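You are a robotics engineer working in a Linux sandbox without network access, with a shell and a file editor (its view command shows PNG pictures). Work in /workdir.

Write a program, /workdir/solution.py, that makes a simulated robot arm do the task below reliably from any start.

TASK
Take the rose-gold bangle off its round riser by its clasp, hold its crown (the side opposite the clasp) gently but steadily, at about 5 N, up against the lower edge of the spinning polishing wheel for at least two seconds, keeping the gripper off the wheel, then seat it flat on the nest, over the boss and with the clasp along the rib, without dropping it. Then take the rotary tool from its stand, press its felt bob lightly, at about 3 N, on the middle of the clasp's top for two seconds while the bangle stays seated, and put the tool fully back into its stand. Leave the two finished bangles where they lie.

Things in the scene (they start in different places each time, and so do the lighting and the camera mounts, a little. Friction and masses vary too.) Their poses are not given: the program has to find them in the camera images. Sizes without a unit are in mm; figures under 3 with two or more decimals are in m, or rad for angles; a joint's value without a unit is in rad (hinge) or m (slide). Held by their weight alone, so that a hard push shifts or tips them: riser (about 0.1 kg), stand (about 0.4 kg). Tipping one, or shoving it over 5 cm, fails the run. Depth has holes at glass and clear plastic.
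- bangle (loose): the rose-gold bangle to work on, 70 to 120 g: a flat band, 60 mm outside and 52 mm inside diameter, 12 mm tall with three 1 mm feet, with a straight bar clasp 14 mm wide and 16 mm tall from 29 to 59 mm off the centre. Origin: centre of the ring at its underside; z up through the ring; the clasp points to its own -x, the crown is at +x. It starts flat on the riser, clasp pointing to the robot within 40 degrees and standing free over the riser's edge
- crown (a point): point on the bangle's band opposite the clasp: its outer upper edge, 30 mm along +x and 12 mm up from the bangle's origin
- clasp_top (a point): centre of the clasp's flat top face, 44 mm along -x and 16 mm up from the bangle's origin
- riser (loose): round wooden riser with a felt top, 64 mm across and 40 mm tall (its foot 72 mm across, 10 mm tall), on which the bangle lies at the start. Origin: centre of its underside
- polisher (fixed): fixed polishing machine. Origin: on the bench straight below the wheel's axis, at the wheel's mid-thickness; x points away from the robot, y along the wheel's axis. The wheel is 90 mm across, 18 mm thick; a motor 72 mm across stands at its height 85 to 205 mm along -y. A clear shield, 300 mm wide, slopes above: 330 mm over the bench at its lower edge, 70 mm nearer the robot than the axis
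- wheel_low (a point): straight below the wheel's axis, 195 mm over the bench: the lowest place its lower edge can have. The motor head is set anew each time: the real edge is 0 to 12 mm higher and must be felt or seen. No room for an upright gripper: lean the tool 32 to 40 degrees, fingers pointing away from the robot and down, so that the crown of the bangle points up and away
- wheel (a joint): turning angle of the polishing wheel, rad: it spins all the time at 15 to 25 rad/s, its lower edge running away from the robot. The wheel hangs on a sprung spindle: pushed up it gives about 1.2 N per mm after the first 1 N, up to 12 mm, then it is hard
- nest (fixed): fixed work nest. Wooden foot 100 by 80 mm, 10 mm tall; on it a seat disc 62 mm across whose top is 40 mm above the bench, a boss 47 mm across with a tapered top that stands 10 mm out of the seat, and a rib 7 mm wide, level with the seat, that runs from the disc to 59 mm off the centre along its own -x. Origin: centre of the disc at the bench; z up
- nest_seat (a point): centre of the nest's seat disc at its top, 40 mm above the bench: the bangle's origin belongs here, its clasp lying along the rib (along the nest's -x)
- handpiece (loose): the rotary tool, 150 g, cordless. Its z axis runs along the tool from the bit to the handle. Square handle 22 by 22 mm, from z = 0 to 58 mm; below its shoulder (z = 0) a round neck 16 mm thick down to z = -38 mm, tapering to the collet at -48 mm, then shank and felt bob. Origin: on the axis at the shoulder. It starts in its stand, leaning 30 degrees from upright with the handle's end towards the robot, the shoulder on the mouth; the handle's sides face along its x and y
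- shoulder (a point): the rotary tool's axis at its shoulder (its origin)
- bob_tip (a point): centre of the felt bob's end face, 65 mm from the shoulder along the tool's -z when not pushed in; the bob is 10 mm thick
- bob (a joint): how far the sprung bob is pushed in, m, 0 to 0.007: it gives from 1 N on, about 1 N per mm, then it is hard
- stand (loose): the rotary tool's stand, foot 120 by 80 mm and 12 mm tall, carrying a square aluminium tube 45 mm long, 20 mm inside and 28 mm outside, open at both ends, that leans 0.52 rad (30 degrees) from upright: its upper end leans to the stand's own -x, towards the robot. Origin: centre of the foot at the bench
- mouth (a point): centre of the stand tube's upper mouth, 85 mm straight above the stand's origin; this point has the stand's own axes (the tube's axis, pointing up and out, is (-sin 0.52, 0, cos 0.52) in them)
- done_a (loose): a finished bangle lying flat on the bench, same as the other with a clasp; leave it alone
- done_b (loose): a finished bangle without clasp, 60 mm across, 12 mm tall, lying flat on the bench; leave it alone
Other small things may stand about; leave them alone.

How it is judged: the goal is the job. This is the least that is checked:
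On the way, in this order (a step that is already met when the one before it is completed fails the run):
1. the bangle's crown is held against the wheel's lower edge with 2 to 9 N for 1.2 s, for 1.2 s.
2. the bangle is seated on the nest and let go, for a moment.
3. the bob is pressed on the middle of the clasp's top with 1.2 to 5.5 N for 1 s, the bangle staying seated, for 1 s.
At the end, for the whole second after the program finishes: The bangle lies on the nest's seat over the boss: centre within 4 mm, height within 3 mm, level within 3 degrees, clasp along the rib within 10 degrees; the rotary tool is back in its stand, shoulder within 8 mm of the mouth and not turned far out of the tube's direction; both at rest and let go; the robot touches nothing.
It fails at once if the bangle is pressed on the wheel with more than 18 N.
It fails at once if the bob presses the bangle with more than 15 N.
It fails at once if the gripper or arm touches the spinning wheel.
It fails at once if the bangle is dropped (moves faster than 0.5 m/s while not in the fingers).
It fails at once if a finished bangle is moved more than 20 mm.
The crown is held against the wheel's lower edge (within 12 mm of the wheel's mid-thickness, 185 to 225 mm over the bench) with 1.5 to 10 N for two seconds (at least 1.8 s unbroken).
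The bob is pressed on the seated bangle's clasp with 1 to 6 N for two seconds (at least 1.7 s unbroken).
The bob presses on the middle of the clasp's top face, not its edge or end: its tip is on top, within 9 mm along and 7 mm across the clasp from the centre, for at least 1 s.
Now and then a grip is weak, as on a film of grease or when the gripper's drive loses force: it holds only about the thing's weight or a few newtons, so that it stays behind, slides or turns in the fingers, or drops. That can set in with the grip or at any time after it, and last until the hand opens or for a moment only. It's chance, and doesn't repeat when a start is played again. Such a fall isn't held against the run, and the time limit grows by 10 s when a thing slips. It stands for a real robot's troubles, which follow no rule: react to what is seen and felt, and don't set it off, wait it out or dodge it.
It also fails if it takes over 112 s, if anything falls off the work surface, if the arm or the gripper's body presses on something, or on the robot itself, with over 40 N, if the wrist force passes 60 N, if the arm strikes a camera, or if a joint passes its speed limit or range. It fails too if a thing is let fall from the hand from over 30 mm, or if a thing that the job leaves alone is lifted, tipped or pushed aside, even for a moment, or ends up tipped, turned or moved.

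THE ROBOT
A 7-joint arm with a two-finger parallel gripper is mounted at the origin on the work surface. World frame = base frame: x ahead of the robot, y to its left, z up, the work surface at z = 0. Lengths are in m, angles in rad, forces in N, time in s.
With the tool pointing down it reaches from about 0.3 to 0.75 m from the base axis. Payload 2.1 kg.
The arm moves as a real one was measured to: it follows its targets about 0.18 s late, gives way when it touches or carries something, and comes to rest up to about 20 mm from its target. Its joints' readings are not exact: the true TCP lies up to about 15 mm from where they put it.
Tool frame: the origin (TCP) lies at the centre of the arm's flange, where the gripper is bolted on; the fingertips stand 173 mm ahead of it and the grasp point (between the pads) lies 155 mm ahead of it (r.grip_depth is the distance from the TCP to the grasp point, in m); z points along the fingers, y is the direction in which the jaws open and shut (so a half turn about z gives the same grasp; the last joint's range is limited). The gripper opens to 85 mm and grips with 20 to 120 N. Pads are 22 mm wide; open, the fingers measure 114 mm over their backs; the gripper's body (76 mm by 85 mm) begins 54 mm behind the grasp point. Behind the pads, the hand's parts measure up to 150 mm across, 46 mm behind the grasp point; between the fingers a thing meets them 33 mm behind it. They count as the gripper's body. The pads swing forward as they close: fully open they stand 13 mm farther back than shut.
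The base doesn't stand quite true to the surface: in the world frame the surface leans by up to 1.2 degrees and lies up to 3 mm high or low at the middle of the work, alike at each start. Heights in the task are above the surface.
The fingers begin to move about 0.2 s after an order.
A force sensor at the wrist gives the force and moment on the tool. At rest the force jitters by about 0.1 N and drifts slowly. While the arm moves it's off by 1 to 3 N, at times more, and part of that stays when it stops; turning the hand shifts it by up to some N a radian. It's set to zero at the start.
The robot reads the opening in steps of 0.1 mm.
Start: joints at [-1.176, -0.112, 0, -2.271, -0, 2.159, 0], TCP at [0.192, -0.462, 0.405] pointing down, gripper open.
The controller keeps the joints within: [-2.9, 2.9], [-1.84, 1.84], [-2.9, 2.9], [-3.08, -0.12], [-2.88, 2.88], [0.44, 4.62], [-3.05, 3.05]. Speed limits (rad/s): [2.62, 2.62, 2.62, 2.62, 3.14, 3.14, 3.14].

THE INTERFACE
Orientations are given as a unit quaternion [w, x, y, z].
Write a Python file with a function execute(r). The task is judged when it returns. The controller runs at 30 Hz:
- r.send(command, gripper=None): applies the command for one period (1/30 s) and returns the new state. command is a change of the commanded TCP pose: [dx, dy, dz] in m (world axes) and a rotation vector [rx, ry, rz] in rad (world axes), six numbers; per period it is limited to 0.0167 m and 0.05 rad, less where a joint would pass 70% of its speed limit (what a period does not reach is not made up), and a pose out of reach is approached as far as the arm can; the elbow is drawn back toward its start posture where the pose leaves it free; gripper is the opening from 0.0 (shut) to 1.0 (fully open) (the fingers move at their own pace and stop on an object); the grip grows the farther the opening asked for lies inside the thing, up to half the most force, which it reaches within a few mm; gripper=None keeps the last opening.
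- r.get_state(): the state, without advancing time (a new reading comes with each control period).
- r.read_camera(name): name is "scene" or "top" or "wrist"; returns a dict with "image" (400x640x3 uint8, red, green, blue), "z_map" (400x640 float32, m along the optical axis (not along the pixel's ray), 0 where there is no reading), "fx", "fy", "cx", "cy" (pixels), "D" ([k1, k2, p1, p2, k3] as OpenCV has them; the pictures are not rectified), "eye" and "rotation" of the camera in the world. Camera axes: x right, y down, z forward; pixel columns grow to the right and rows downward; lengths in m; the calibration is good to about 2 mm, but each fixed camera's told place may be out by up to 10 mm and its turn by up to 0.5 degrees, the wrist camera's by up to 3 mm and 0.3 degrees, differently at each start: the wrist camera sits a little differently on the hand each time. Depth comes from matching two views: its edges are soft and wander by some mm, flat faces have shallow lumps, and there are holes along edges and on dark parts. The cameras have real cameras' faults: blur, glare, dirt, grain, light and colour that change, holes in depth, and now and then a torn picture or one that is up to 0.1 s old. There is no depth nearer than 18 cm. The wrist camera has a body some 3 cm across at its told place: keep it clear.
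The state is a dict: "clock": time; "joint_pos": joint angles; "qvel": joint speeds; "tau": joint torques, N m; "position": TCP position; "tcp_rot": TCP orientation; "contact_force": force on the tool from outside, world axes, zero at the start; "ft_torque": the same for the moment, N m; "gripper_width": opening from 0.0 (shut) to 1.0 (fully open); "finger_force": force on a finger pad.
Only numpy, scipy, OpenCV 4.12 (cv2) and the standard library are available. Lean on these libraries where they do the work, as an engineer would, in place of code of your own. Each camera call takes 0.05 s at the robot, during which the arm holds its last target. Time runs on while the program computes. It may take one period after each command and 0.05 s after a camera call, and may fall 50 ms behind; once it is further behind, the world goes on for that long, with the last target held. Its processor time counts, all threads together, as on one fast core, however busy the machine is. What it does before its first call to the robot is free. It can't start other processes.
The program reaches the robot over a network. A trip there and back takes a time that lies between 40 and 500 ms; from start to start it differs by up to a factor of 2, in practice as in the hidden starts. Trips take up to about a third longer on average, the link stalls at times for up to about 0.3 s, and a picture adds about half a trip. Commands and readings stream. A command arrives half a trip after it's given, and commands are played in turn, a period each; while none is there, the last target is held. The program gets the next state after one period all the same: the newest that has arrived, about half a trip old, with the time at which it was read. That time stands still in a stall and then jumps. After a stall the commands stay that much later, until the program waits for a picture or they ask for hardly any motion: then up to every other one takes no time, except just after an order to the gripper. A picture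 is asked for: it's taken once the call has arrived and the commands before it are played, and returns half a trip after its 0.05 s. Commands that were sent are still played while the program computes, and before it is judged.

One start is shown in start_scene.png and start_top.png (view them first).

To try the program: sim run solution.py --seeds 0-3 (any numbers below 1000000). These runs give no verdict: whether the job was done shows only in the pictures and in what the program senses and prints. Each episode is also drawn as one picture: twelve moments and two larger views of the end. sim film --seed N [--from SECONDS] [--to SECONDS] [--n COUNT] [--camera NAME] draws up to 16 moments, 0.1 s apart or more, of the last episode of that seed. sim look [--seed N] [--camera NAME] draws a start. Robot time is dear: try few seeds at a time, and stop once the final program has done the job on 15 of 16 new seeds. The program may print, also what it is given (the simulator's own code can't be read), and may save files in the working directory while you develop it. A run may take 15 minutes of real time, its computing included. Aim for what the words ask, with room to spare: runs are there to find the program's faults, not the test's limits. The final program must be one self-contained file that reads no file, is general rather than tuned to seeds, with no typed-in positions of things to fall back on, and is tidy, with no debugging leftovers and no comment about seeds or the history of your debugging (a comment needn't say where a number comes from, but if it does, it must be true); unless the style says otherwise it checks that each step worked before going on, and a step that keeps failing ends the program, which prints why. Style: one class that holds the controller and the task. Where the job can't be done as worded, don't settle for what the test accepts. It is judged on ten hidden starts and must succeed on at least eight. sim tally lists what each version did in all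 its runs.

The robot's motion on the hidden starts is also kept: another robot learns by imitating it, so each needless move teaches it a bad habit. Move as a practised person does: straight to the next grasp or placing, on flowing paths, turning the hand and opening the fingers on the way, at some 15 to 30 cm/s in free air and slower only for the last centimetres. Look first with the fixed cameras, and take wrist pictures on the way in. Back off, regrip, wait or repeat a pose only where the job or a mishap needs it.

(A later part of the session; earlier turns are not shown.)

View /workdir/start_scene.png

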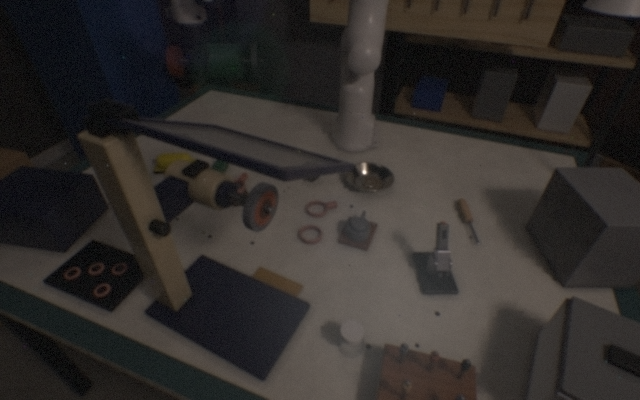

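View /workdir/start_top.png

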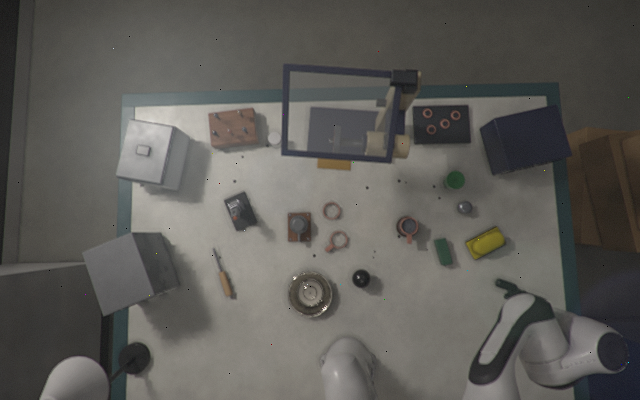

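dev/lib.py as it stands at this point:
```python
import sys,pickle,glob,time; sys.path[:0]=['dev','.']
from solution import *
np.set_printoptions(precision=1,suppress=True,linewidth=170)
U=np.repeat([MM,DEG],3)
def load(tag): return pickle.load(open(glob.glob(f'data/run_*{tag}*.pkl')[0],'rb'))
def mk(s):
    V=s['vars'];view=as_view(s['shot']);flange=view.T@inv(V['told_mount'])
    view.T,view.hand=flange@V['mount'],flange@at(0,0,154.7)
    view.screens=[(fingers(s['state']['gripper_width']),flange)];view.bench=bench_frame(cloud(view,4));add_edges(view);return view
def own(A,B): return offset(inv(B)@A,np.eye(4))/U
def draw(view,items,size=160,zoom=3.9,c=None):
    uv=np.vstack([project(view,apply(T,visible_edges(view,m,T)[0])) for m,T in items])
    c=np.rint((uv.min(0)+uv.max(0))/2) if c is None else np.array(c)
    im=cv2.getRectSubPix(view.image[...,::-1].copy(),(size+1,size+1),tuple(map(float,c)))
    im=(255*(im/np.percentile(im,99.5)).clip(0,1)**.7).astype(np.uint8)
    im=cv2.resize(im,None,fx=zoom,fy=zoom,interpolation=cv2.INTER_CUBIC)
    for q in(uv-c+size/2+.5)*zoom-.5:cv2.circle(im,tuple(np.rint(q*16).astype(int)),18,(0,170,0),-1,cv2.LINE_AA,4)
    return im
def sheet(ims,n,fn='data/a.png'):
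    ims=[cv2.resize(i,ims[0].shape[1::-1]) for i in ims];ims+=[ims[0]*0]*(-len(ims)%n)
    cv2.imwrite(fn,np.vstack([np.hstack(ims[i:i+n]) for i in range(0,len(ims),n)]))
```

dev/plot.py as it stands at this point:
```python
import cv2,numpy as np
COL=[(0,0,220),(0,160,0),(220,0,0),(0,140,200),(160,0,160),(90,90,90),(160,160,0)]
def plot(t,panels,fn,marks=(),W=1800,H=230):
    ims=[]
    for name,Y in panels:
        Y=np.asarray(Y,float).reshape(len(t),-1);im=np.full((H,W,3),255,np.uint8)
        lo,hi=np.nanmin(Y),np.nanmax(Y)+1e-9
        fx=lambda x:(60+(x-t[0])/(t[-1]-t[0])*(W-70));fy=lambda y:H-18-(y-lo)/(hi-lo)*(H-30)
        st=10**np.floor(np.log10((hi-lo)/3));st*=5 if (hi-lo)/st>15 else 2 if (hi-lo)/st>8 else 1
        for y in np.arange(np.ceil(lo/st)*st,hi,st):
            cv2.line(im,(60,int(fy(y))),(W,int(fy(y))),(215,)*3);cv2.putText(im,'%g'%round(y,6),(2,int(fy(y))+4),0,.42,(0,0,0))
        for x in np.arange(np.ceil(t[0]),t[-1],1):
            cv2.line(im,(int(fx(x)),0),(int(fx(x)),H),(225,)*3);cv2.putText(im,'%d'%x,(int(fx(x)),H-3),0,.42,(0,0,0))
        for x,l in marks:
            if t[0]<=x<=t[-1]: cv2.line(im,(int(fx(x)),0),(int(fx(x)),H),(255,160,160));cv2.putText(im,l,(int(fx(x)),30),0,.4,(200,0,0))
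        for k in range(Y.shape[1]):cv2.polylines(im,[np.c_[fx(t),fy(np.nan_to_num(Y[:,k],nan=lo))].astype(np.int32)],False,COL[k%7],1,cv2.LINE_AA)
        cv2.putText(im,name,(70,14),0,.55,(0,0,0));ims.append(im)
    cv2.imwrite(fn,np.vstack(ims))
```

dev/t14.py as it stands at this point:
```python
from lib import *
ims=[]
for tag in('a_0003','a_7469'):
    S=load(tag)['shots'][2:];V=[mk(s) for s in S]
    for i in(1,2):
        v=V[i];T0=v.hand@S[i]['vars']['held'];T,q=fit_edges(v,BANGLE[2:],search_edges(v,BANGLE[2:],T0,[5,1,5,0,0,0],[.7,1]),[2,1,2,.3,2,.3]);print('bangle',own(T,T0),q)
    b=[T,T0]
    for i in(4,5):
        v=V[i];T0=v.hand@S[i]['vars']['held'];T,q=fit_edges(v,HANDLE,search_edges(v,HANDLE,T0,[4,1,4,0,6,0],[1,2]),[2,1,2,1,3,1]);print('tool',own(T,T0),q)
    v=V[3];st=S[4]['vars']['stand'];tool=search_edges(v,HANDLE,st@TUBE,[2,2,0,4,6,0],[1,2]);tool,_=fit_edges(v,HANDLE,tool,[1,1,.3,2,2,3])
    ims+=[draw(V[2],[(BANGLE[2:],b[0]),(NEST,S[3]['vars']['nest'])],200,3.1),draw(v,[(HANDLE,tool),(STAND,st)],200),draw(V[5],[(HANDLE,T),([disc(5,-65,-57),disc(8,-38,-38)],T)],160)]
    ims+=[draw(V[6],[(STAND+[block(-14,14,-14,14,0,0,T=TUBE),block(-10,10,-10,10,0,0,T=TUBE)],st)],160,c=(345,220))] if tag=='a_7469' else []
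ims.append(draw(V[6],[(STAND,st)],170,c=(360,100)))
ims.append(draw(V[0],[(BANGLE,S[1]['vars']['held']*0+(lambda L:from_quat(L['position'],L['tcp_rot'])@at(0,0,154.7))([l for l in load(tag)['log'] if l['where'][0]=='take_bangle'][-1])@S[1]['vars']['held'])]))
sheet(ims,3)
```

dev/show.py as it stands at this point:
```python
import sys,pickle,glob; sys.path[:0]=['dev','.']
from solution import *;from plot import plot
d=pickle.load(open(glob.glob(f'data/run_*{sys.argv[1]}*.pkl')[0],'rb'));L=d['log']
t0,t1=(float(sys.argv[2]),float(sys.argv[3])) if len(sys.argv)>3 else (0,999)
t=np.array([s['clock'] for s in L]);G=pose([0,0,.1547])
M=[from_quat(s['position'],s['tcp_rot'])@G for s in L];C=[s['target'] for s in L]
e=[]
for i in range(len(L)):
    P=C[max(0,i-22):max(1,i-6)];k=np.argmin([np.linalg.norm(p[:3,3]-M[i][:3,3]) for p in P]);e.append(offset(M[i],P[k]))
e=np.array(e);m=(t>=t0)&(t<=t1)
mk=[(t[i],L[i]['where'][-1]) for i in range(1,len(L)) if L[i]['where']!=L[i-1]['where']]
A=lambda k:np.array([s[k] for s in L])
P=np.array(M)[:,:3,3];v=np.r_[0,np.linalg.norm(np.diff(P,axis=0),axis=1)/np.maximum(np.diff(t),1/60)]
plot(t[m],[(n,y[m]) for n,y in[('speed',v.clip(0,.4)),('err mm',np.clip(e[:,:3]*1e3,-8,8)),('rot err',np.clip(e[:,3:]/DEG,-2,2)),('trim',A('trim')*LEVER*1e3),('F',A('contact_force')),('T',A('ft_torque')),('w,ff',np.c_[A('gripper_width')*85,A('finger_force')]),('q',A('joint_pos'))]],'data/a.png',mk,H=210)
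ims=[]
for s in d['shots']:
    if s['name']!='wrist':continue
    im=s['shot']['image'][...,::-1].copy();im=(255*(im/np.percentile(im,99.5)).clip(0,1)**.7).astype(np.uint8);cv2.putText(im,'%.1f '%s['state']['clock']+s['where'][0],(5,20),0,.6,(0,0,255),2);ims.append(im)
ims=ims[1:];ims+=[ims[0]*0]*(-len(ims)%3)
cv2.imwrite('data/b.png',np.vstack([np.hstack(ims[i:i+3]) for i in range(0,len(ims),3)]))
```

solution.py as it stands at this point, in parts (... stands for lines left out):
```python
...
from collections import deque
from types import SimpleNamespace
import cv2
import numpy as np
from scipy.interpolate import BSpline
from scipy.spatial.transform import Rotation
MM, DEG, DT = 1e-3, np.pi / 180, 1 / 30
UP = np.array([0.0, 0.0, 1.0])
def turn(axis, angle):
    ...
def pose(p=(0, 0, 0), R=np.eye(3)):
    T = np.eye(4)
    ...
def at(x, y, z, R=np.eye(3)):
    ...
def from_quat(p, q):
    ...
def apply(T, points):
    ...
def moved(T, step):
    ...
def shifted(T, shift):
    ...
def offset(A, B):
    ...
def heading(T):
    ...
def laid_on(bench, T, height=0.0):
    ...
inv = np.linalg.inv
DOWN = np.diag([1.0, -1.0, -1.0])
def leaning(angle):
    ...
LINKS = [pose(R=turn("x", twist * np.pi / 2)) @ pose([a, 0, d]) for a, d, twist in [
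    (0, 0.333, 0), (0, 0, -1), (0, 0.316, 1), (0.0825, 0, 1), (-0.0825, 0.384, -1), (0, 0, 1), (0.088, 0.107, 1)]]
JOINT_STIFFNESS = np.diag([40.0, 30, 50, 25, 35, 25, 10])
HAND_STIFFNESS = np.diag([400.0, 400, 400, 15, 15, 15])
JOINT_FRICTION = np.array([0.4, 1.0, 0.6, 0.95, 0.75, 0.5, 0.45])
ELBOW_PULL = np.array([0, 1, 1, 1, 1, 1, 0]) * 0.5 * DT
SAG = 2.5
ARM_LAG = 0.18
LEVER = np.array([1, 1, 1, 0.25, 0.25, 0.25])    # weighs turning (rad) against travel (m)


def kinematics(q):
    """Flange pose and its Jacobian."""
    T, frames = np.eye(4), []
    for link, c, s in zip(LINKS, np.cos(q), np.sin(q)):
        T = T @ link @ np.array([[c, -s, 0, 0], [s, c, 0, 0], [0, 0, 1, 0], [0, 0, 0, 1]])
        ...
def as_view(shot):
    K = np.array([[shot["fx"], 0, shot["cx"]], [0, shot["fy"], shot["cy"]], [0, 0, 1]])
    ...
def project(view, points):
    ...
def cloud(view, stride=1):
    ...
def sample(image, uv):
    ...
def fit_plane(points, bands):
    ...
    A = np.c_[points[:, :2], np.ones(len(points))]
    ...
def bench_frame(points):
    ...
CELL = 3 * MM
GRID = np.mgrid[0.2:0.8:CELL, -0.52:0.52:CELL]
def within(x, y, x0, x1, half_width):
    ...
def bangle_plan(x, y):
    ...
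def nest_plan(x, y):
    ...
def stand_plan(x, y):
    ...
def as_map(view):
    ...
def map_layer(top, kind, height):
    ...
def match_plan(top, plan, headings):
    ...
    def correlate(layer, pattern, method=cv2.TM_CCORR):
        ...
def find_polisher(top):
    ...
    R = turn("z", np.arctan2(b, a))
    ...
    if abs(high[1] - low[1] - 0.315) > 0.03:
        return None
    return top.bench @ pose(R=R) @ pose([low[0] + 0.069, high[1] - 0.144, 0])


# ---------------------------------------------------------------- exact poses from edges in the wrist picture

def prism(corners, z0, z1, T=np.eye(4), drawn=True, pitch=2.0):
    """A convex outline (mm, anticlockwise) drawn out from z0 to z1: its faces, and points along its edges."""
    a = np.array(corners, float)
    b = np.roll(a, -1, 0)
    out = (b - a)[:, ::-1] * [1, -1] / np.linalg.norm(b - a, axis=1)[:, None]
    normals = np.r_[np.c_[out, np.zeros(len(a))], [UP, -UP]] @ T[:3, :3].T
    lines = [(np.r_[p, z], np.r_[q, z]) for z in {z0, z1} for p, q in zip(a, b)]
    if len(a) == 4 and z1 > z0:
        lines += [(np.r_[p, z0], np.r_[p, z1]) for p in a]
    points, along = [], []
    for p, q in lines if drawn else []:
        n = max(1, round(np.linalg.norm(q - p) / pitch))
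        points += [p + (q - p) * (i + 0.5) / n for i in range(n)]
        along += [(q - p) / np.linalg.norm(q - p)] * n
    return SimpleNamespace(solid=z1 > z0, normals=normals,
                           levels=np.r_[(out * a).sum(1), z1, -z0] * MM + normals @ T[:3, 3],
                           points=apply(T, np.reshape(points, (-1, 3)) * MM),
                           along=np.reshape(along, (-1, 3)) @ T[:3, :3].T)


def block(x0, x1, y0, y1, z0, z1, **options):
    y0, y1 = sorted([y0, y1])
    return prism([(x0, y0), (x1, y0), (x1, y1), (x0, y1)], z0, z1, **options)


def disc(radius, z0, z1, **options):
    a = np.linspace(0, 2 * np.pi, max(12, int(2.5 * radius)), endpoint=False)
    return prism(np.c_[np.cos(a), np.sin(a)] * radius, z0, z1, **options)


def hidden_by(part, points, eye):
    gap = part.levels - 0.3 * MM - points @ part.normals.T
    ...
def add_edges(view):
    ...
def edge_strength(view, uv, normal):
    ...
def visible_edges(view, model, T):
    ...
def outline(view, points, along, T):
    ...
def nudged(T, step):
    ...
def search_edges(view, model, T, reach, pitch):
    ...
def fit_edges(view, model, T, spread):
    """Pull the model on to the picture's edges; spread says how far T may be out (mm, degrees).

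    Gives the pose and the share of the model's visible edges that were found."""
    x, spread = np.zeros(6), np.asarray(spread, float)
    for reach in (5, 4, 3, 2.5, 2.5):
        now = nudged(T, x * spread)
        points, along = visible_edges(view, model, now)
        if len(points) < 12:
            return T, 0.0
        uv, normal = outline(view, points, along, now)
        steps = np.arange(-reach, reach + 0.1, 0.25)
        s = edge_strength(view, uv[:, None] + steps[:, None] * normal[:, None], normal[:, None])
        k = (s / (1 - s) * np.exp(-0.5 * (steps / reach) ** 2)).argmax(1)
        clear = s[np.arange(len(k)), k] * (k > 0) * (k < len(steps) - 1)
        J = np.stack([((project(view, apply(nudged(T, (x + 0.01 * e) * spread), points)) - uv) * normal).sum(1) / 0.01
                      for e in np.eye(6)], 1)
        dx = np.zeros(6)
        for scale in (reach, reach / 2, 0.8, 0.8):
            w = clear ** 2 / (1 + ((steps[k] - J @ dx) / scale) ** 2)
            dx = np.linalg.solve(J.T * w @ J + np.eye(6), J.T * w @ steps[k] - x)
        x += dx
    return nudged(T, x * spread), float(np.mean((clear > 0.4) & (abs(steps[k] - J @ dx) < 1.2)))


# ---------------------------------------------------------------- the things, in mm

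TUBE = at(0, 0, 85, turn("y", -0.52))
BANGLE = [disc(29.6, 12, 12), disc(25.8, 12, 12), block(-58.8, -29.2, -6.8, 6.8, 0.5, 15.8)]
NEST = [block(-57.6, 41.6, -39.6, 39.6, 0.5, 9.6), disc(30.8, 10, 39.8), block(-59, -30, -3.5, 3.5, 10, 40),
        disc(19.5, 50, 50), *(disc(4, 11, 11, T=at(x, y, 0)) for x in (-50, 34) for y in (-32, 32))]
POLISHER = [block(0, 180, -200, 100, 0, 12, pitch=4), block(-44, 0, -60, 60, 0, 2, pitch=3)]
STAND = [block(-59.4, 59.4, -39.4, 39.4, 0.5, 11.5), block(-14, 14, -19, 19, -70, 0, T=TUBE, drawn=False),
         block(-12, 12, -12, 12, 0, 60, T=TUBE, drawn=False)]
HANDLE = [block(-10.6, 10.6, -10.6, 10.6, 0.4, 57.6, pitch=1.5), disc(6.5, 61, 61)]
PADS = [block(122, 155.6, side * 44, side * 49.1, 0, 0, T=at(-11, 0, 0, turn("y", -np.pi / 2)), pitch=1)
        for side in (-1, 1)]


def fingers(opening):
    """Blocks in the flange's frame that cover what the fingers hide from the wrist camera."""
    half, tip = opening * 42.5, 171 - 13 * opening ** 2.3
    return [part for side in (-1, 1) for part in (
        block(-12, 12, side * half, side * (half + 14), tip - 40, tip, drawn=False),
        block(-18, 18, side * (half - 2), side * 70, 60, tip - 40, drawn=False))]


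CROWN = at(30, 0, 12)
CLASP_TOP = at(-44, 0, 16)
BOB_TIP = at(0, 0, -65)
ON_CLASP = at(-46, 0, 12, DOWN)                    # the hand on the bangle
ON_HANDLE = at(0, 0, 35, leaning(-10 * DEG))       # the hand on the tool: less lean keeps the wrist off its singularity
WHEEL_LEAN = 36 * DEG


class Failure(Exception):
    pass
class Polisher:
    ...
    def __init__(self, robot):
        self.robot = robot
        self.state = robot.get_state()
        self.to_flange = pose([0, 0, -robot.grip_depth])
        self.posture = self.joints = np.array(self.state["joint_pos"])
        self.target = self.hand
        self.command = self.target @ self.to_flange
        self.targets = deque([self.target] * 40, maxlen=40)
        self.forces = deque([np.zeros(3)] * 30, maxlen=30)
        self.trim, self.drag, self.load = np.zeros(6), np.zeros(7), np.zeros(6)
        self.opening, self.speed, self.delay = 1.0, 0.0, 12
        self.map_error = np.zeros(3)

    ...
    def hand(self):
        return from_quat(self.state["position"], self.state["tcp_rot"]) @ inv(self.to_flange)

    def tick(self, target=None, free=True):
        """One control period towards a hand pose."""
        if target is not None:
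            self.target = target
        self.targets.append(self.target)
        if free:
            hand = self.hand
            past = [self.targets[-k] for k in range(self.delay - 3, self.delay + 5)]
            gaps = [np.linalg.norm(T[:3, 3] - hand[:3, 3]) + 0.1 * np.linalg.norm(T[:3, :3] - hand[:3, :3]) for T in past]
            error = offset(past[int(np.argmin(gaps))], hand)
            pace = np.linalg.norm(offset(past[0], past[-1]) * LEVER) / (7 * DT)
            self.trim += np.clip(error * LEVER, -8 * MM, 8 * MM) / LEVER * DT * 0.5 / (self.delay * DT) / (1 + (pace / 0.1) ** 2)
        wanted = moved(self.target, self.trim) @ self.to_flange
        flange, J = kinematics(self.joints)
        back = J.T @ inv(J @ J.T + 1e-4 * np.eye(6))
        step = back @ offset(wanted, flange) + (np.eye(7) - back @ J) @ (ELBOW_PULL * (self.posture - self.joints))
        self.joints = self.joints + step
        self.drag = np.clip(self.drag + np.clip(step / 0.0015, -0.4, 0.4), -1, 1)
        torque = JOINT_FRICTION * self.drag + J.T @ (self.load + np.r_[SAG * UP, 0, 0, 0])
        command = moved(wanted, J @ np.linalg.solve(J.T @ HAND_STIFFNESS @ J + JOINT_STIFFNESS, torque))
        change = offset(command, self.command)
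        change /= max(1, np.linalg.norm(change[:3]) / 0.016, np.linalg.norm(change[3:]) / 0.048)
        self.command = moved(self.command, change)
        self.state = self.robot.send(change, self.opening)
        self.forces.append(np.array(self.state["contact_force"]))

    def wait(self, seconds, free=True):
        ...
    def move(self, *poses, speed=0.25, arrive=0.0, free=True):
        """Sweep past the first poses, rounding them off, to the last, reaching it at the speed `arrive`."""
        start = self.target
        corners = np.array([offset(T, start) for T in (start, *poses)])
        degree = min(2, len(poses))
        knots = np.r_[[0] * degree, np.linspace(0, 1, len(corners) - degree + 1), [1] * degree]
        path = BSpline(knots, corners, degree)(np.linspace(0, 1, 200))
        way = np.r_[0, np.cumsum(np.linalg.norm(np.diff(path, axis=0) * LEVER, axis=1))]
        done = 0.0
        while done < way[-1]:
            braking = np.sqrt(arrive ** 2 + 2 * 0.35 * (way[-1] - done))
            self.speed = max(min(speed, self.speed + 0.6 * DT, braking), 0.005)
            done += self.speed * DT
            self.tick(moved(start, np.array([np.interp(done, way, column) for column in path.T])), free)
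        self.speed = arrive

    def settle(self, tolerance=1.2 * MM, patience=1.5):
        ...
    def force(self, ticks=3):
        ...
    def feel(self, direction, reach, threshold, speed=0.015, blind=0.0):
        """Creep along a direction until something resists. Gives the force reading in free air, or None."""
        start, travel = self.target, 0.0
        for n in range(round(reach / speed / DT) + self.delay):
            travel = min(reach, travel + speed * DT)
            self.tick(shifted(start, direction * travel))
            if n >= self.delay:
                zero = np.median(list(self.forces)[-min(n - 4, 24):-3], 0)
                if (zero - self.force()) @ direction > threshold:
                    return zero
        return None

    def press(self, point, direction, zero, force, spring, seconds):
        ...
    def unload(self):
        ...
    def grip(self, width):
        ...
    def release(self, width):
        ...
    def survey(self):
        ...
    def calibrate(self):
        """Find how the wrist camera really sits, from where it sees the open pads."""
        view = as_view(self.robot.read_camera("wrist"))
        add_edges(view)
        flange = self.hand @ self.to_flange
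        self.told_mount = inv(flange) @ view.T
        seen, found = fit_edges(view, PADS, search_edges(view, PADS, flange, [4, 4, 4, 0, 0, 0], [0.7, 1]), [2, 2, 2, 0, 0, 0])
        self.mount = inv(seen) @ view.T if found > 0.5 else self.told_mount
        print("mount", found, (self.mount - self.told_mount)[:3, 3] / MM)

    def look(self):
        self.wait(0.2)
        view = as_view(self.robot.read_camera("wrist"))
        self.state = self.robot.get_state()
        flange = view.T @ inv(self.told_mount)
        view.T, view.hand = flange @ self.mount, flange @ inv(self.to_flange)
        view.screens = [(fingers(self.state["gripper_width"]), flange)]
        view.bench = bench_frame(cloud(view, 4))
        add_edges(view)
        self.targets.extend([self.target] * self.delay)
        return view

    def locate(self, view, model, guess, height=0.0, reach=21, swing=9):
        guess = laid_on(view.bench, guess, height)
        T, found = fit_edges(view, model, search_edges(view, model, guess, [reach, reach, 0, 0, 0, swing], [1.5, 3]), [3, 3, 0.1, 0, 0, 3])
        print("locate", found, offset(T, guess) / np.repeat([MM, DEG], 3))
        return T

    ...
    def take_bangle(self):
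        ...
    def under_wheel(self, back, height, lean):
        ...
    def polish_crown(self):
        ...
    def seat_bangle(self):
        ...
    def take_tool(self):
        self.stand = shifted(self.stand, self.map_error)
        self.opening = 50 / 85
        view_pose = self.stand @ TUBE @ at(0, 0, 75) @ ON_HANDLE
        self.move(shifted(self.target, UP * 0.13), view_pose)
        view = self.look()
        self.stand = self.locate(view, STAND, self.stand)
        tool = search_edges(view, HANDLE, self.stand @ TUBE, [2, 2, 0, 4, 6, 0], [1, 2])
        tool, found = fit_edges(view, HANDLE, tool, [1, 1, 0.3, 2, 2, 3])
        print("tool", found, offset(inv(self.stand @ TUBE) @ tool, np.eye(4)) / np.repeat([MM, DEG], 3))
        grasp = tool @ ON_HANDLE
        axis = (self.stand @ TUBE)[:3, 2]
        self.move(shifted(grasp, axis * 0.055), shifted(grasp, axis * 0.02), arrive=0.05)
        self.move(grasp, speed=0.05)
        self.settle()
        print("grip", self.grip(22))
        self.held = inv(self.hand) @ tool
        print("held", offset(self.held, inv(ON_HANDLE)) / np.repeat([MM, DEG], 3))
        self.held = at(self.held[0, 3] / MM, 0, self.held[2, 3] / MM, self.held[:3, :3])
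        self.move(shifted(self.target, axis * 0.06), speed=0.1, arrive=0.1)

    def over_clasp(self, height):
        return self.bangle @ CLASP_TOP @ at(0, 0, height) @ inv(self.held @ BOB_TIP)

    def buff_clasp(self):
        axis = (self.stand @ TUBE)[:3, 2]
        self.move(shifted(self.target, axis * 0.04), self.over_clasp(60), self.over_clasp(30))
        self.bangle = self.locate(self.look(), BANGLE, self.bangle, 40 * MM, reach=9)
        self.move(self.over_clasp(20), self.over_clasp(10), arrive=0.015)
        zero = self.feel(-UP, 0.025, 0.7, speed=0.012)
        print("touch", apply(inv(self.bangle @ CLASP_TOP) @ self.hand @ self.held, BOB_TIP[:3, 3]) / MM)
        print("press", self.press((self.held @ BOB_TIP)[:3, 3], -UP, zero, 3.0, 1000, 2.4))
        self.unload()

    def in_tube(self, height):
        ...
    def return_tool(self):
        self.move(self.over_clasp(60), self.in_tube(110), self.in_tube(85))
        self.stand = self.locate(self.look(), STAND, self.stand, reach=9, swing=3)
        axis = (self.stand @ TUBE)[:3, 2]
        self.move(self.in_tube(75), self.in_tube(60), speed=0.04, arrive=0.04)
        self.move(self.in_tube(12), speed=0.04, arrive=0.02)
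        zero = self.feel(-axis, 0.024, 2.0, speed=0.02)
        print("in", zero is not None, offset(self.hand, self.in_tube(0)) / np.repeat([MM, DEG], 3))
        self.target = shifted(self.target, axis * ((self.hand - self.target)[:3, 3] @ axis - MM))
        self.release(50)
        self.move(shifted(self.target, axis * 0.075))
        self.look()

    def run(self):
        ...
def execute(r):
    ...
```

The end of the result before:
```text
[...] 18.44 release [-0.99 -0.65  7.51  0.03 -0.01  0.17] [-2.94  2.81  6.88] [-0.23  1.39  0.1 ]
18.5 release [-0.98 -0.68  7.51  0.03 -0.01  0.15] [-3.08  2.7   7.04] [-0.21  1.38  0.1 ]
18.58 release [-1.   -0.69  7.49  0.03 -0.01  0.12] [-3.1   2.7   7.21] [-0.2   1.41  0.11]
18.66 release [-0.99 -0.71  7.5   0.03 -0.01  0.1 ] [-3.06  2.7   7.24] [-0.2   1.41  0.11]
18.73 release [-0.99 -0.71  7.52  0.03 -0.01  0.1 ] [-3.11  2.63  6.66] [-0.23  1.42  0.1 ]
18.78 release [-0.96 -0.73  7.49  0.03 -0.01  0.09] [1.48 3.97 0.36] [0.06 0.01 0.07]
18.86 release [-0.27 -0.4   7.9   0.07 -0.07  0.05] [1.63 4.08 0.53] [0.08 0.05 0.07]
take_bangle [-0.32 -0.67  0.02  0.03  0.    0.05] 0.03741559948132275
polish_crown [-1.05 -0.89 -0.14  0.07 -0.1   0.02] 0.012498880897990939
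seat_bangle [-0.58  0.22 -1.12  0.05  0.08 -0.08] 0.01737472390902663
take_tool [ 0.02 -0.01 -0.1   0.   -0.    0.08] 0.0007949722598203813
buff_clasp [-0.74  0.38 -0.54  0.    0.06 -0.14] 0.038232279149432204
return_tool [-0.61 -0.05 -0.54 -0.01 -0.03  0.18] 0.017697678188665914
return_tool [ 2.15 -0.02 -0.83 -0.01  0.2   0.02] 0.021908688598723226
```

```bash
cd /workdir; cat > dev/calobs.py <<'E'
from lib import *
import os
TOLD=None
def locate(view,model,guess,h,reach):
    g=laid_on(view.bench,guess,h);return fit_edges(view,model,search_edges(view,model,g,[reach,reach,0,0,0,9],[1.5,3]),[3,3,.1,0,0,3])
runs=[]
for k in range(3):
    d=pickle.load(open(f'data/ex{k}.pkl','rb'));obs=[]
    c,s,_=d['shots']['b1'];v=as_view(c);add_edges(v);F=from_quat(s['position'],s['tcp_rot']);told=inv(F)@v.T
    seen,q=fit_edges(v,PADS,search_edges(v,PADS,F,[4,4,4,0,0,0],[.7,1]),[2,2,2,0,0,0]);mount=inv(seen)@v.T
    for n,x in d['shots'].items():
        if n in('top','scene','b0'):continue
        c,s,i=x;v=mk(dict(shot=c,state=s,vars=dict(told_mount=told,mount=mount)));key=n[0] if n!='closed' else 'b'
        M,g,h={'b':(BANGLE,d['B'],.04),'w':(POLISHER,d['W'],0),'n':(NEST,d['N'],0),'s':(STAND,d['S'],0)}[key]
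        T,q=locate(v,M,g,h,39);F=v.hand@at(0,0,-154.7)
        obs.append(dict(key=key,q=s['joint_pos'],tau=s['tau'],obj=inv(F)@T if q>.6 else None,bench=inv(F)@laid_on(v.bench,T),back=s['joint_pos']-np.array([l[1]['joint_pos'] for l in d['log'][:i]])[::-1]))
    runs.append(obs)
for f in sorted(glob.glob('data/run_*.pkl')):
    d=pickle.load(open(f,'rb'));obs=[]
    for s in d['shots'][2:]:
        if s['name']!='wrist':continue
        v=mk(s);F=v.hand@at(0,0,-154.7);V=s['vars']
        for key,M,nm,h in(('b',BANGLE,'bangle',.04),('w',POLISHER,'polisher',0),('n',NEST,'nest',0),('s',STAND,'stand',0)):
            if key!={'take_bangle':'b','polish_crown':'w','seat_bangle':'n','buff_clasp':'n','take_tool':'s','return_tool':'s'}[s['where'][0]]:continue
            T,q=locate(v,M,V[nm],h,36 if key=='b' else 21)
            qq=s['state']['joint_pos'];F0,J=kinematics(qq);qq=qq+np.linalg.pinv(J)@offset(F,F0)
            obs.append(dict(key=key,q=qq,tau=s['state']['tau'],obj=inv(F)@T if q>.6 else None,bench=inv(F)@laid_on(v.bench,T),back=qq-np.array([l['joint_pos'] for l in d['log'] if l['clock']<s['state']['clock']])[::-1]))
    if 'run_a' in f:obs=obs[:-1]
    runs.append(obs)
for obs in runs:
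    for o in obs:
        b=o.pop('back');o['dir']=np.array([np.sign(b[np.argmax(abs(b[:,j])>.003),j]) for j in range(7)])
pickle.dump(runs,open('data/cal.pkl','wb'))
E
cat > dev/calfit.py <<'E'
from lib import *
from scipy.optimize import least_squares
np.set_printoptions(precision=2)
runs=pickle.load(open('data/cal.pkl','rb'));n=len(runs)
def res(x,use,show=False):
    off,sag,back,pl=x[:7],x[7:14]*use[0],x[14:21]*use[1],x[21:24];per=x[24:].reshape(n,9);r=[];rb=[];ro=[]
    for obs,p in zip(runs,per):
        seen={}
        for o in obs:
            F=kinematics(o['q']+(off+p[:7]*use[2]+sag*o['tau']/20+back*o['dir'])*DEG)[0]
            B=moved(F,np.r_[0,0,0,F[:3,:2]@p[7:]*DEG])@o['bench']
            rb.append([(B[0,2]/DEG-pl[0])/.1,(B[1,2]/DEG-pl[1])/.1,(B[2,3]+(B[0,3]-.5)*pl[0]*DEG+B[1,3]*pl[1]*DEG)/MM/.7-pl[2]/.7])
            if o['obj'] is not None:seen.setdefault(o['key'],[]).append((moved(F,np.r_[0,0,0,F[:3,:2]@p[7:]*DEG])@o['obj'])[:2,3]/MM)
        for k,v in seen.items():
            if len(v)>1:ro+=list((np.array(v)-np.mean(v,0))/.3)
    if show:print('bench rms',np.std(rb,0)*[.1,.1,.7],'obj rms',np.std(ro,0)*.3)
    return np.r_[np.ravel(rb),np.ravel(ro),x[:7]/1,x[7:21]/.3,(pl-[-.3,-.35,1])/[.1,.1,2],per.ravel()/.15]
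res(np.r_[np.zeros(21),-1.2,.6,7,np.zeros(9*n)],(0,0,0),1)
for use in((0,0,0),(1,0,0),(0,1,0),(0,0,1),(1,1,1)):
    s=least_squares(res,np.zeros(24+9*n),args=(use,),loss='soft_l1',max_nfev=12);print(use,round(s.cost),s.x[:21].reshape(3,7),s.x[21:24]);res(s.x,use,1)
print(s.x[24:].reshape(n,9))
E
export OMP_NUM_THREADS=1; python3 dev/calobs.py && python3 dev/calfit.py
```

```text
bench rms [0.26 0.51 3.54] obj rms [0.53 1.92]
(0, 0, 0) 28 [[ 0.07  0.04  0.26 -0.39  1.47 -0.75  0.01]
 [-0.    0.    0.   -0.    0.    0.   -0.  ]
 [-0.   -0.    0.    0.   -0.    0.   -0.  ]] [-0.35 -0.31  1.74]
bench rms [0.04 0.05 0.36] obj rms [0.19 0.21]
(1, 0, 0) 24 [[ 0.03  0.02  0.3  -0.42  1.45 -0.76  0.01]
 [ 0.04 -0.04 -0.08  0.04 -0.18  0.07 -0.  ]
 [ 0.    0.   -0.    0.    0.   -0.   -0.  ]] [-0.31 -0.32  1.42]
bench rms [0.03 0.04 0.3 ] obj rms [0.19 0.2 ]
(0, 1, 0) 27 [[ 0.06  0.03  0.25 -0.38  1.45 -0.75  0.  ]
 [-0.   -0.    0.   -0.   -0.    0.   -0.  ]
 [-0.    0.02 -0.01  0.   -0.01  0.01  0.  ]] [-0.34 -0.31  1.69]
bench rms [0.04 0.05 0.33] obj rms [0.2 0.2]
(0, 0, 1) 20 [[ 0.06  0.11  0.29 -0.32  1.44 -0.75 -0.01]
 [ 0.    0.   -0.    0.    0.    0.   -0.  ]
 [-0.    0.   -0.    0.    0.    0.   -0.  ]] [-0.34 -0.31  1.5 ]
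bench rms [0.03 0.03 0.23] obj rms [0.17 0.19]
(1, 1, 1) 18 [[ 0.03  0.06  0.29 -0.38  1.44 -0.74  0.01]
 [-0.04 -0.06 -0.03  0.03 -0.08  0.   -0.  ]
 [ 0.01  0.    0.    0.01  0.02  0.01  0.02]] [-0.3  -0.32  1.17]
bench rms [0.03 0.02 0.12] obj rms [0.17 0.18]
[[ 0.   -0.03 -0.05 -0.06  0.05 -0.02  0.08  0.09  0.03]
 [-0.    0.02  0.    0.05  0.04  0.01  0.01  0.24 -0.06]
 [-0.    0.01  0.02 -0.   -0.1   0.01 -0.15 -0.06  0.03]
 [ 0.   -0.03  0.02  0.03  0.02 -0.03  0.04  0.24 -0.05]
 [ 0.    0.03  0.01 -0.03 -0.    0.02 -0.01  0.1  -0.01]]
```

```bash
cd /workdir; cat > dev/t16.py <<'E'
from lib import *
def rect(v,T,x0,x1,y0,y1,z,res,grid=5):
    X,Y=np.meshgrid(np.arange(x1,x0,-res),np.arange(y1,y0,-res),indexing='ij')
    im=sample(v.image[...,::-1].copy(),project(v,apply(T,np.stack([X,Y,X*0+z],-1)*MM)))
    im=(255*(im/np.percentile(im,99.5)).clip(0,1)**.6).astype(np.uint8)
    for x in range(int(np.ceil(x0/grid))*grid,x1,grid):
        for y in range(int(np.ceil(y0/grid))*grid,y1,grid):
            cv2.circle(im,(round((y1-y)/res),round((x1-x)/res)),2,(0,0,255) if x==0 or y==0 else (0,200,0),-1)
    return im
if __name__=='__main__':
  ims=[]
  SIDE=at(-11,0,0,turn('y',-np.pi/2))
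  for k in range(3):
    d=pickle.load(open(f'data/ex{k}.pkl','rb'));c,s,_=d['shots']['s2'];v=as_view(c);add_edges(v);b=bench_frame(cloud(v,4));g=laid_on(b,d['S'])
    T,q=fit_edges(v,STAND,search_edges(v,STAND,g,[36,36,0,0,0,9],[1.5,3]),[3,3,.1,0,0,3]);T=T@TUBE
    ims.append(np.vstack([rect(v,T@SIDE,-10,70,-20,20,0,.125),rect(v,T,-20,20,-20,20,60,.125)]))
  S=load('a_7469')['shots'];v=mk(S[-1]);T=laid_on(v.bench,S[-1]['vars']['stand'])
  im=rect(v,T,-180,-20,-45,35,0.,.125*4/3,10);im=rect(v,T,-180,-20,-45,35,15.,.125*4/3,10)
  cv2.imwrite('data/a.png',np.hstack(ims+[im[:960]]))
E
python3 dev/t16.py
```

View /workdir/data/a.png

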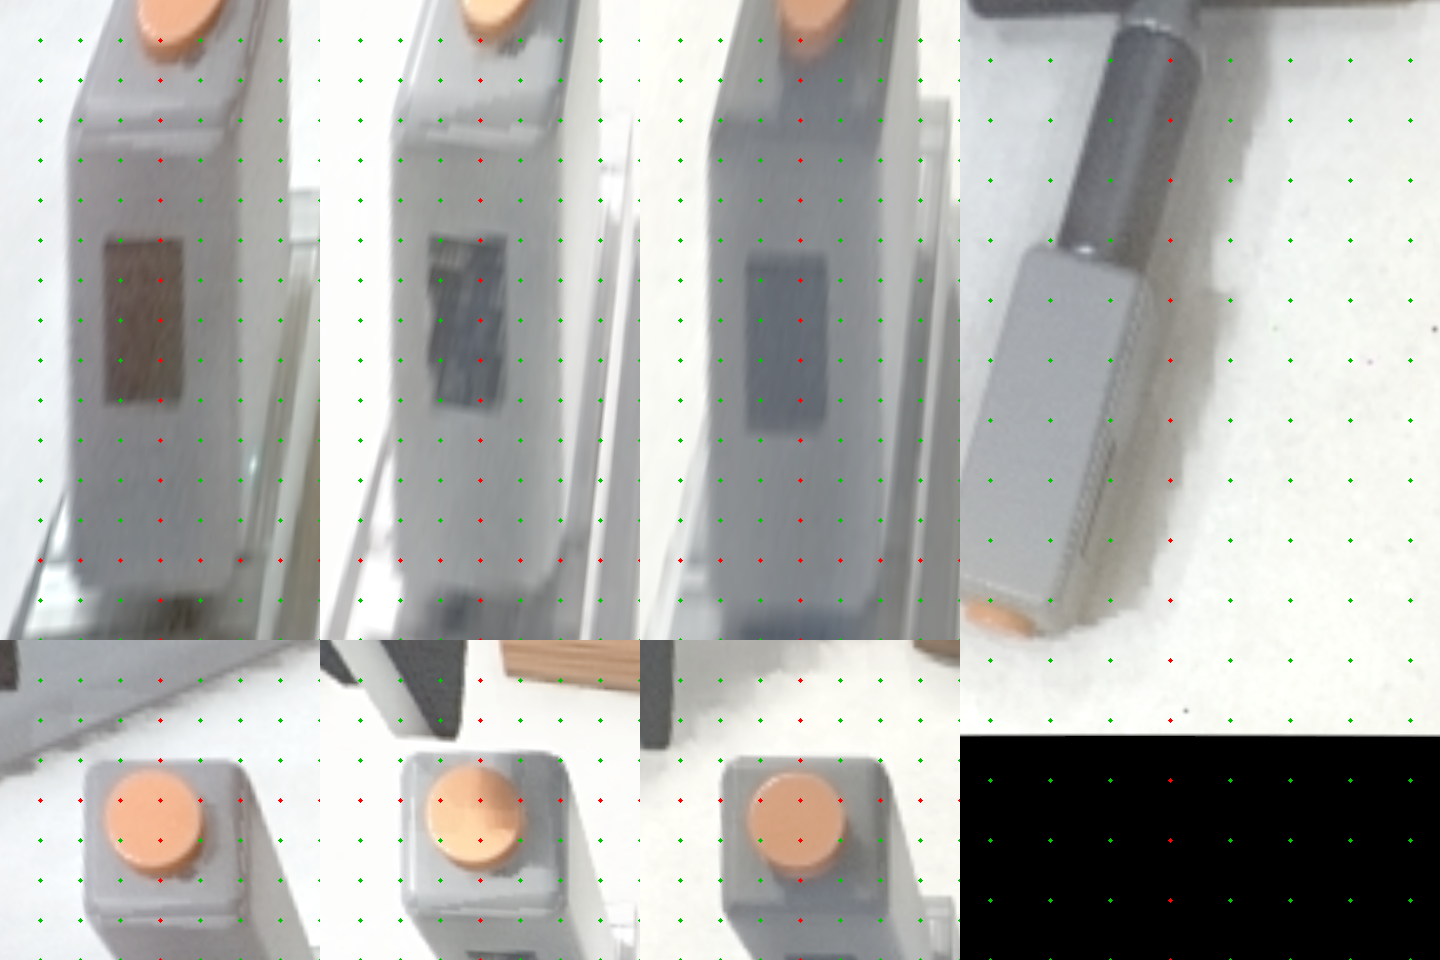

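```bash
cd /workdir; python3 - <<'E'
s=open('solution.py').read()
def rep(a,b,n=1):
    global s
    assert s.count(a)>=1,a
    s=s.replace(a,b)
rep('''SAG = 2.5
ARM_LAG = 0.18
LEVER = np.array([1, 1, 1, 0.25, 0.25, 0.25])''','''READING_ERROR = np.array([0.07, 0.04, 0.26, -0.39, 1.47, -0.75, 0.0]) * DEG
SAG = 2.5
LEVER = np.array([1, 1, 1, 0.21, 0.21, 0.21])''')
rep('''def prism(corners''','''def wire(lines, T=np.eye(4), pitch=2.0):
    """A part that hides nothing: points along straight edges (mm), with their directions."""
    points, along = [], []
    for p, q in np.array(lines, float):
        n = max(1, round(np.linalg.norm(q - p) / pitch))
        points += [p + (q - p) * (i + 0.5) / n for i in range(n)]
        along += [(q - p) / np.linalg.norm(q - p)] * n
    return SimpleNamespace(solid=False, points=apply(T, np.reshape(points, (-1, 3)) * MM),
                           along=np.reshape(along, (-1, 3)) @ T[:3, :3].T)


def prism(corners''')
a=s.index('    normals = np.r_[np.c_[out');b=s.index('def block(')
s=s[:a]+'''    lines = [(np.r_[p, z], np.r_[q, z]) for z in {z0, z1} for p, q in zip(a, b)]
    if len(a) == 4 and z1 > z0:
        lines += [(np.r_[p, z0], np.r_[p, z1]) for p in a]
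    part = wire(lines if drawn else [], T, pitch)
    part.solid = z1 > z0
    part.normals = np.r_[np.c_[out, np.zeros(len(a))], [UP, -UP]] @ T[:3, :3].T
    part.levels = np.r_[(out * a).sum(1), z1, -z0] * MM + part.normals @ T[:3, 3]
    return part


'''+s[b:]
rep('''def disc(radius, z0, z1, **options):
    a = np.linspace(0, 2 * np.pi, max(12, int(2.5 * radius)), endpoint=False)''','''def disc(radius, z0, z1, **options):
    a = np.linspace(0, 2 * np.pi, max(28, int(2.5 * radius)), endpoint=False)''')
rep('''HANDLE = [block(-10.6, 10.6, -10.6, 10.6, 0.4, 57.6, pitch=1.5), disc(6.5, 61, 61)]''',
'''HANDLE = [block(-10.3, 10.3, -10.3, 10.3, 0.7, 57.3, pitch=3), disc(6, 61, 61),
          block(24, 44, -5, 5, 0, 0, T=at(-11.2, 0, 0, turn("y", -np.pi / 2)), pitch=1)]
TOOL = HANDLE + [disc(8, -38, 0), disc(5, -65, -56)]''')
rep("disc(19.5, 50, 50)","disc(20, 50, 50)")
rep("side * half, side * (half + 14)","side * (half + 1), side * (half + 14)")
rep("ON_CLASP = at(-46, 0, 12, DOWN)  ","ON_CLASP = at(-46, 0, 19.5, DOWN)")
rep("self.posture = self.joints = np.array(self.state[\"joint_pos\"])","self.posture = self.joints = self.state[\"joint_pos\"] + READING_ERROR")
rep("self.command = self.target @ self.to_flange","self.command = from_quat(self.state[\"position\"], self.state[\"tcp_rot\"])")
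rep('''return from_quat(self.state["position"], self.state["tcp_rot"]) @ inv(self.to_flange)''','''return kinematics(self.state["joint_pos"] + READING_ERROR)[0] @ inv(self.to_flange)''')
a=s.index("            past = [self");b=s.index("        wanted = moved")
s=s[:a]+'''            ages = round(self.delay) + np.arange(-4, 5)
            past = [self.targets[-age] for age in ages]
            nearest = np.argmin([np.linalg.norm((T - hand)[:3] * [0.15, 0.15, 0.15, 1]) for T in past])
            pace = np.linalg.norm(offset(past[0], past[-1]) * LEVER) / (8 * DT)
            if pace > 0.12:
                self.delay = np.clip(self.delay + 0.1 * (ages[nearest] - self.delay), 7, 26)
            error = np.clip(offset(past[nearest], hand) * LEVER, -6 * MM, 6 * MM) / LEVER
            self.trim += error * 0.45 / self.delay / (1 + (pace / 0.06) ** 2)
'''+s[b:]
rep("J @ np.linalg.solve(J.T @ HAND_STIFFNESS @ J + JOINT_STIFFNESS, torque))","J @ (np.linalg.solve(J.T @ HAND_STIFFNESS @ J + JOINT_STIFFNESS, torque) - READING_ERROR))")
rep("round(reach / speed / DT) + self.delay","round(reach / speed / DT + self.delay)")
rep("[self.target] * self.delay","[self.target] * round(self.delay)")
rep("2 * 0.35 *","2 * 0.42 *");rep("0.6 * DT","0.8 * DT")
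rep('''        flange = self.hand @ self.to_flange
        self.told_mount''','''        flange = from_quat(self.state["position"], self.state["tcp_rot"])
        self.told_mount''')
rep('''        flange = view.T @ inv(self.told_mount)
''','''        read = from_quat(self.state["position"], self.state["tcp_rot"])
        flange = view.T @ inv(self.told_mount) @ inv(read) @ self.hand @ self.to_flange
''')
rep('''print("locate", found, offset(T, guess) / np.repeat([MM, DEG], 3))''','''print("locate %.2f" % found, offset(T, guess) / np.repeat([MM, DEG], 3), "bench", view.bench[:2, 2] / DEG * 10, "%.1f" % ((T[2, 3] - height) / MM), "delay %.1f" % self.delay)''')
a=s.index("        tool = search_edges(view, HANDLE");b=s.index("        grasp = tool @")
s=s[:a]+'''        rest = self.stand @ TUBE @ at(-2, 0, 0, turn("y", -DEG))
        tool, found = fit_edges(view, HANDLE, search_edges(view, HANDLE, rest, [2, 2, 0, 0, 0, 0], [0.7, 2]), [0.5, 0.5, 0.1, 0.5, 0.5, 2])
        print("tool", found, offset(inv(rest) @ tool, np.eye(4)) / np.repeat([MM, DEG], 3))
'''+s[b:]
rep('''        self.move(shifted(self.target, axis * 0.04), self.over_clasp(60), self.over_clasp(30))
        self.bangle = self.locate(self.look(), BANGLE, self.bangle, 40 * MM, reach=9)
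        self.move(self.over_clasp(20), self.over_clasp(10), arrive=0.015)''','''        self.move(shifted(self.target, axis * 0.045), shifted(self.over_clasp(45), self.bangle[:3, :3] @ [0.02, 0.045, 0]))
        view = self.look()
        self.see_tool(view)
        self.bangle = self.locate(view, BANGLE, self.bangle, 40 * MM, reach=6)
        self.move(self.over_clasp(32), self.over_clasp(9), arrive=0.015)''')
rep('''    def over_clasp(''','''    def see_tool(self, view):
        guess = view.hand @ self.held
        tool, found = fit_edges(view, TOOL, search_edges(view, TOOL, guess, [3, 1, 3, 0, 2, 0], [1, 1]), [1.5, 0.7, 1, 0.5, 1.5, 0.7])
        print("in hand %.2f" % found, offset(inv(guess) @ tool, np.eye(4)) / np.repeat([MM, DEG], 3), apply(inv(guess) @ tool, BOB_TIP[:3, 3]) / MM)
        self.held = inv(view.hand) @ tool
        view.screens.append((TOOL, tool))

    def over_clasp(''')
rep('''        self.stand = self.locate(self.look(), STAND, self.stand, reach=9, swing=3)''','''        view = self.look()
        self.see_tool(view)
        self.stand = self.locate(view, STAND, self.stand, reach=9, swing=3)''')
rep('''        self.target = shifted(self.target, axis * ((self''','''        if np.linalg.norm(offset(self.hand, self.in_tube(0))[:3]) > 6 * MM:
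            raise Failure("not in")
        self.target = shifted(self.target, axis * ((self''')
open('solution.py','w').write(s)
E
sed -i "s/^from solution import \*;from plot/from solution import *;from plot/; s/M=\[from_quat(s\['position'\],s\['tcp_rot'\])@G for s in L\]/M=[kinematics(s['joint_pos']+READING_ERROR)[0]@G for s in L]/" dev/show.py
cat > dev/t14.py <<'E'
from lib import *
ims=[]
for tag in('a_0003','a_7469'):
    S=load(tag)['shots'][2:];V=[mk(s) for s in S]
    st=S[4]['vars']['stand'];v=V[3];rest=st@TUBE@at(-2,0,0,turn('y',-DEG))
    tool,q=fit_edges(v,HANDLE,search_edges(v,HANDLE,rest,[2,2,0,0,0,0],[.7,2]),[.5,.5,.1,.5,.5,2]);print(own(tool,rest),q);ims.append(draw(v,[(HANDLE,tool)],100,6))
    H=[kinematics(l['joint_pos'])[0]@at(0,0,154.7) for l in load(tag)['log'] if l['where'][:2]==['take_tool','grip']][-1]
    for i in(4,5):
        v=V[i];T0=v.hand@inv(H)@tool;T,q=fit_edges(v,TOOL,search_edges(v,TOOL,T0,[3,1,3,0,2,0],[1,1]),[1.5,.7,1,.5,1.5,.7]);print('tool',own(T,T0),q)
        ims.append(draw(v,[(TOOL,T)]))
sheet(ims,3)
E
python3 dev/t14.py
```

View /workdir/data/a.png

```text
[ 0.5  0.3 -0.   0.  -0.   0.9] 0.8457446808510638
tool [-2.3  2.1 -0.5  1.1  1.5 -0.2] 0.734375
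tool [-2.1  2.  -1.7  0.9  1.5 -0.3] 0.7422680412371134
[ 0.1  0.2 -0.  -0.1 -0.   0.4] 0.8723404255319149
tool [-0.2  1.9 -1.3  1.4  1.1  0.3] 0.7989690721649485
tool [ 0.3  1.8 -2.8  0.8  1.4  0.2] 0.7305699481865285
```

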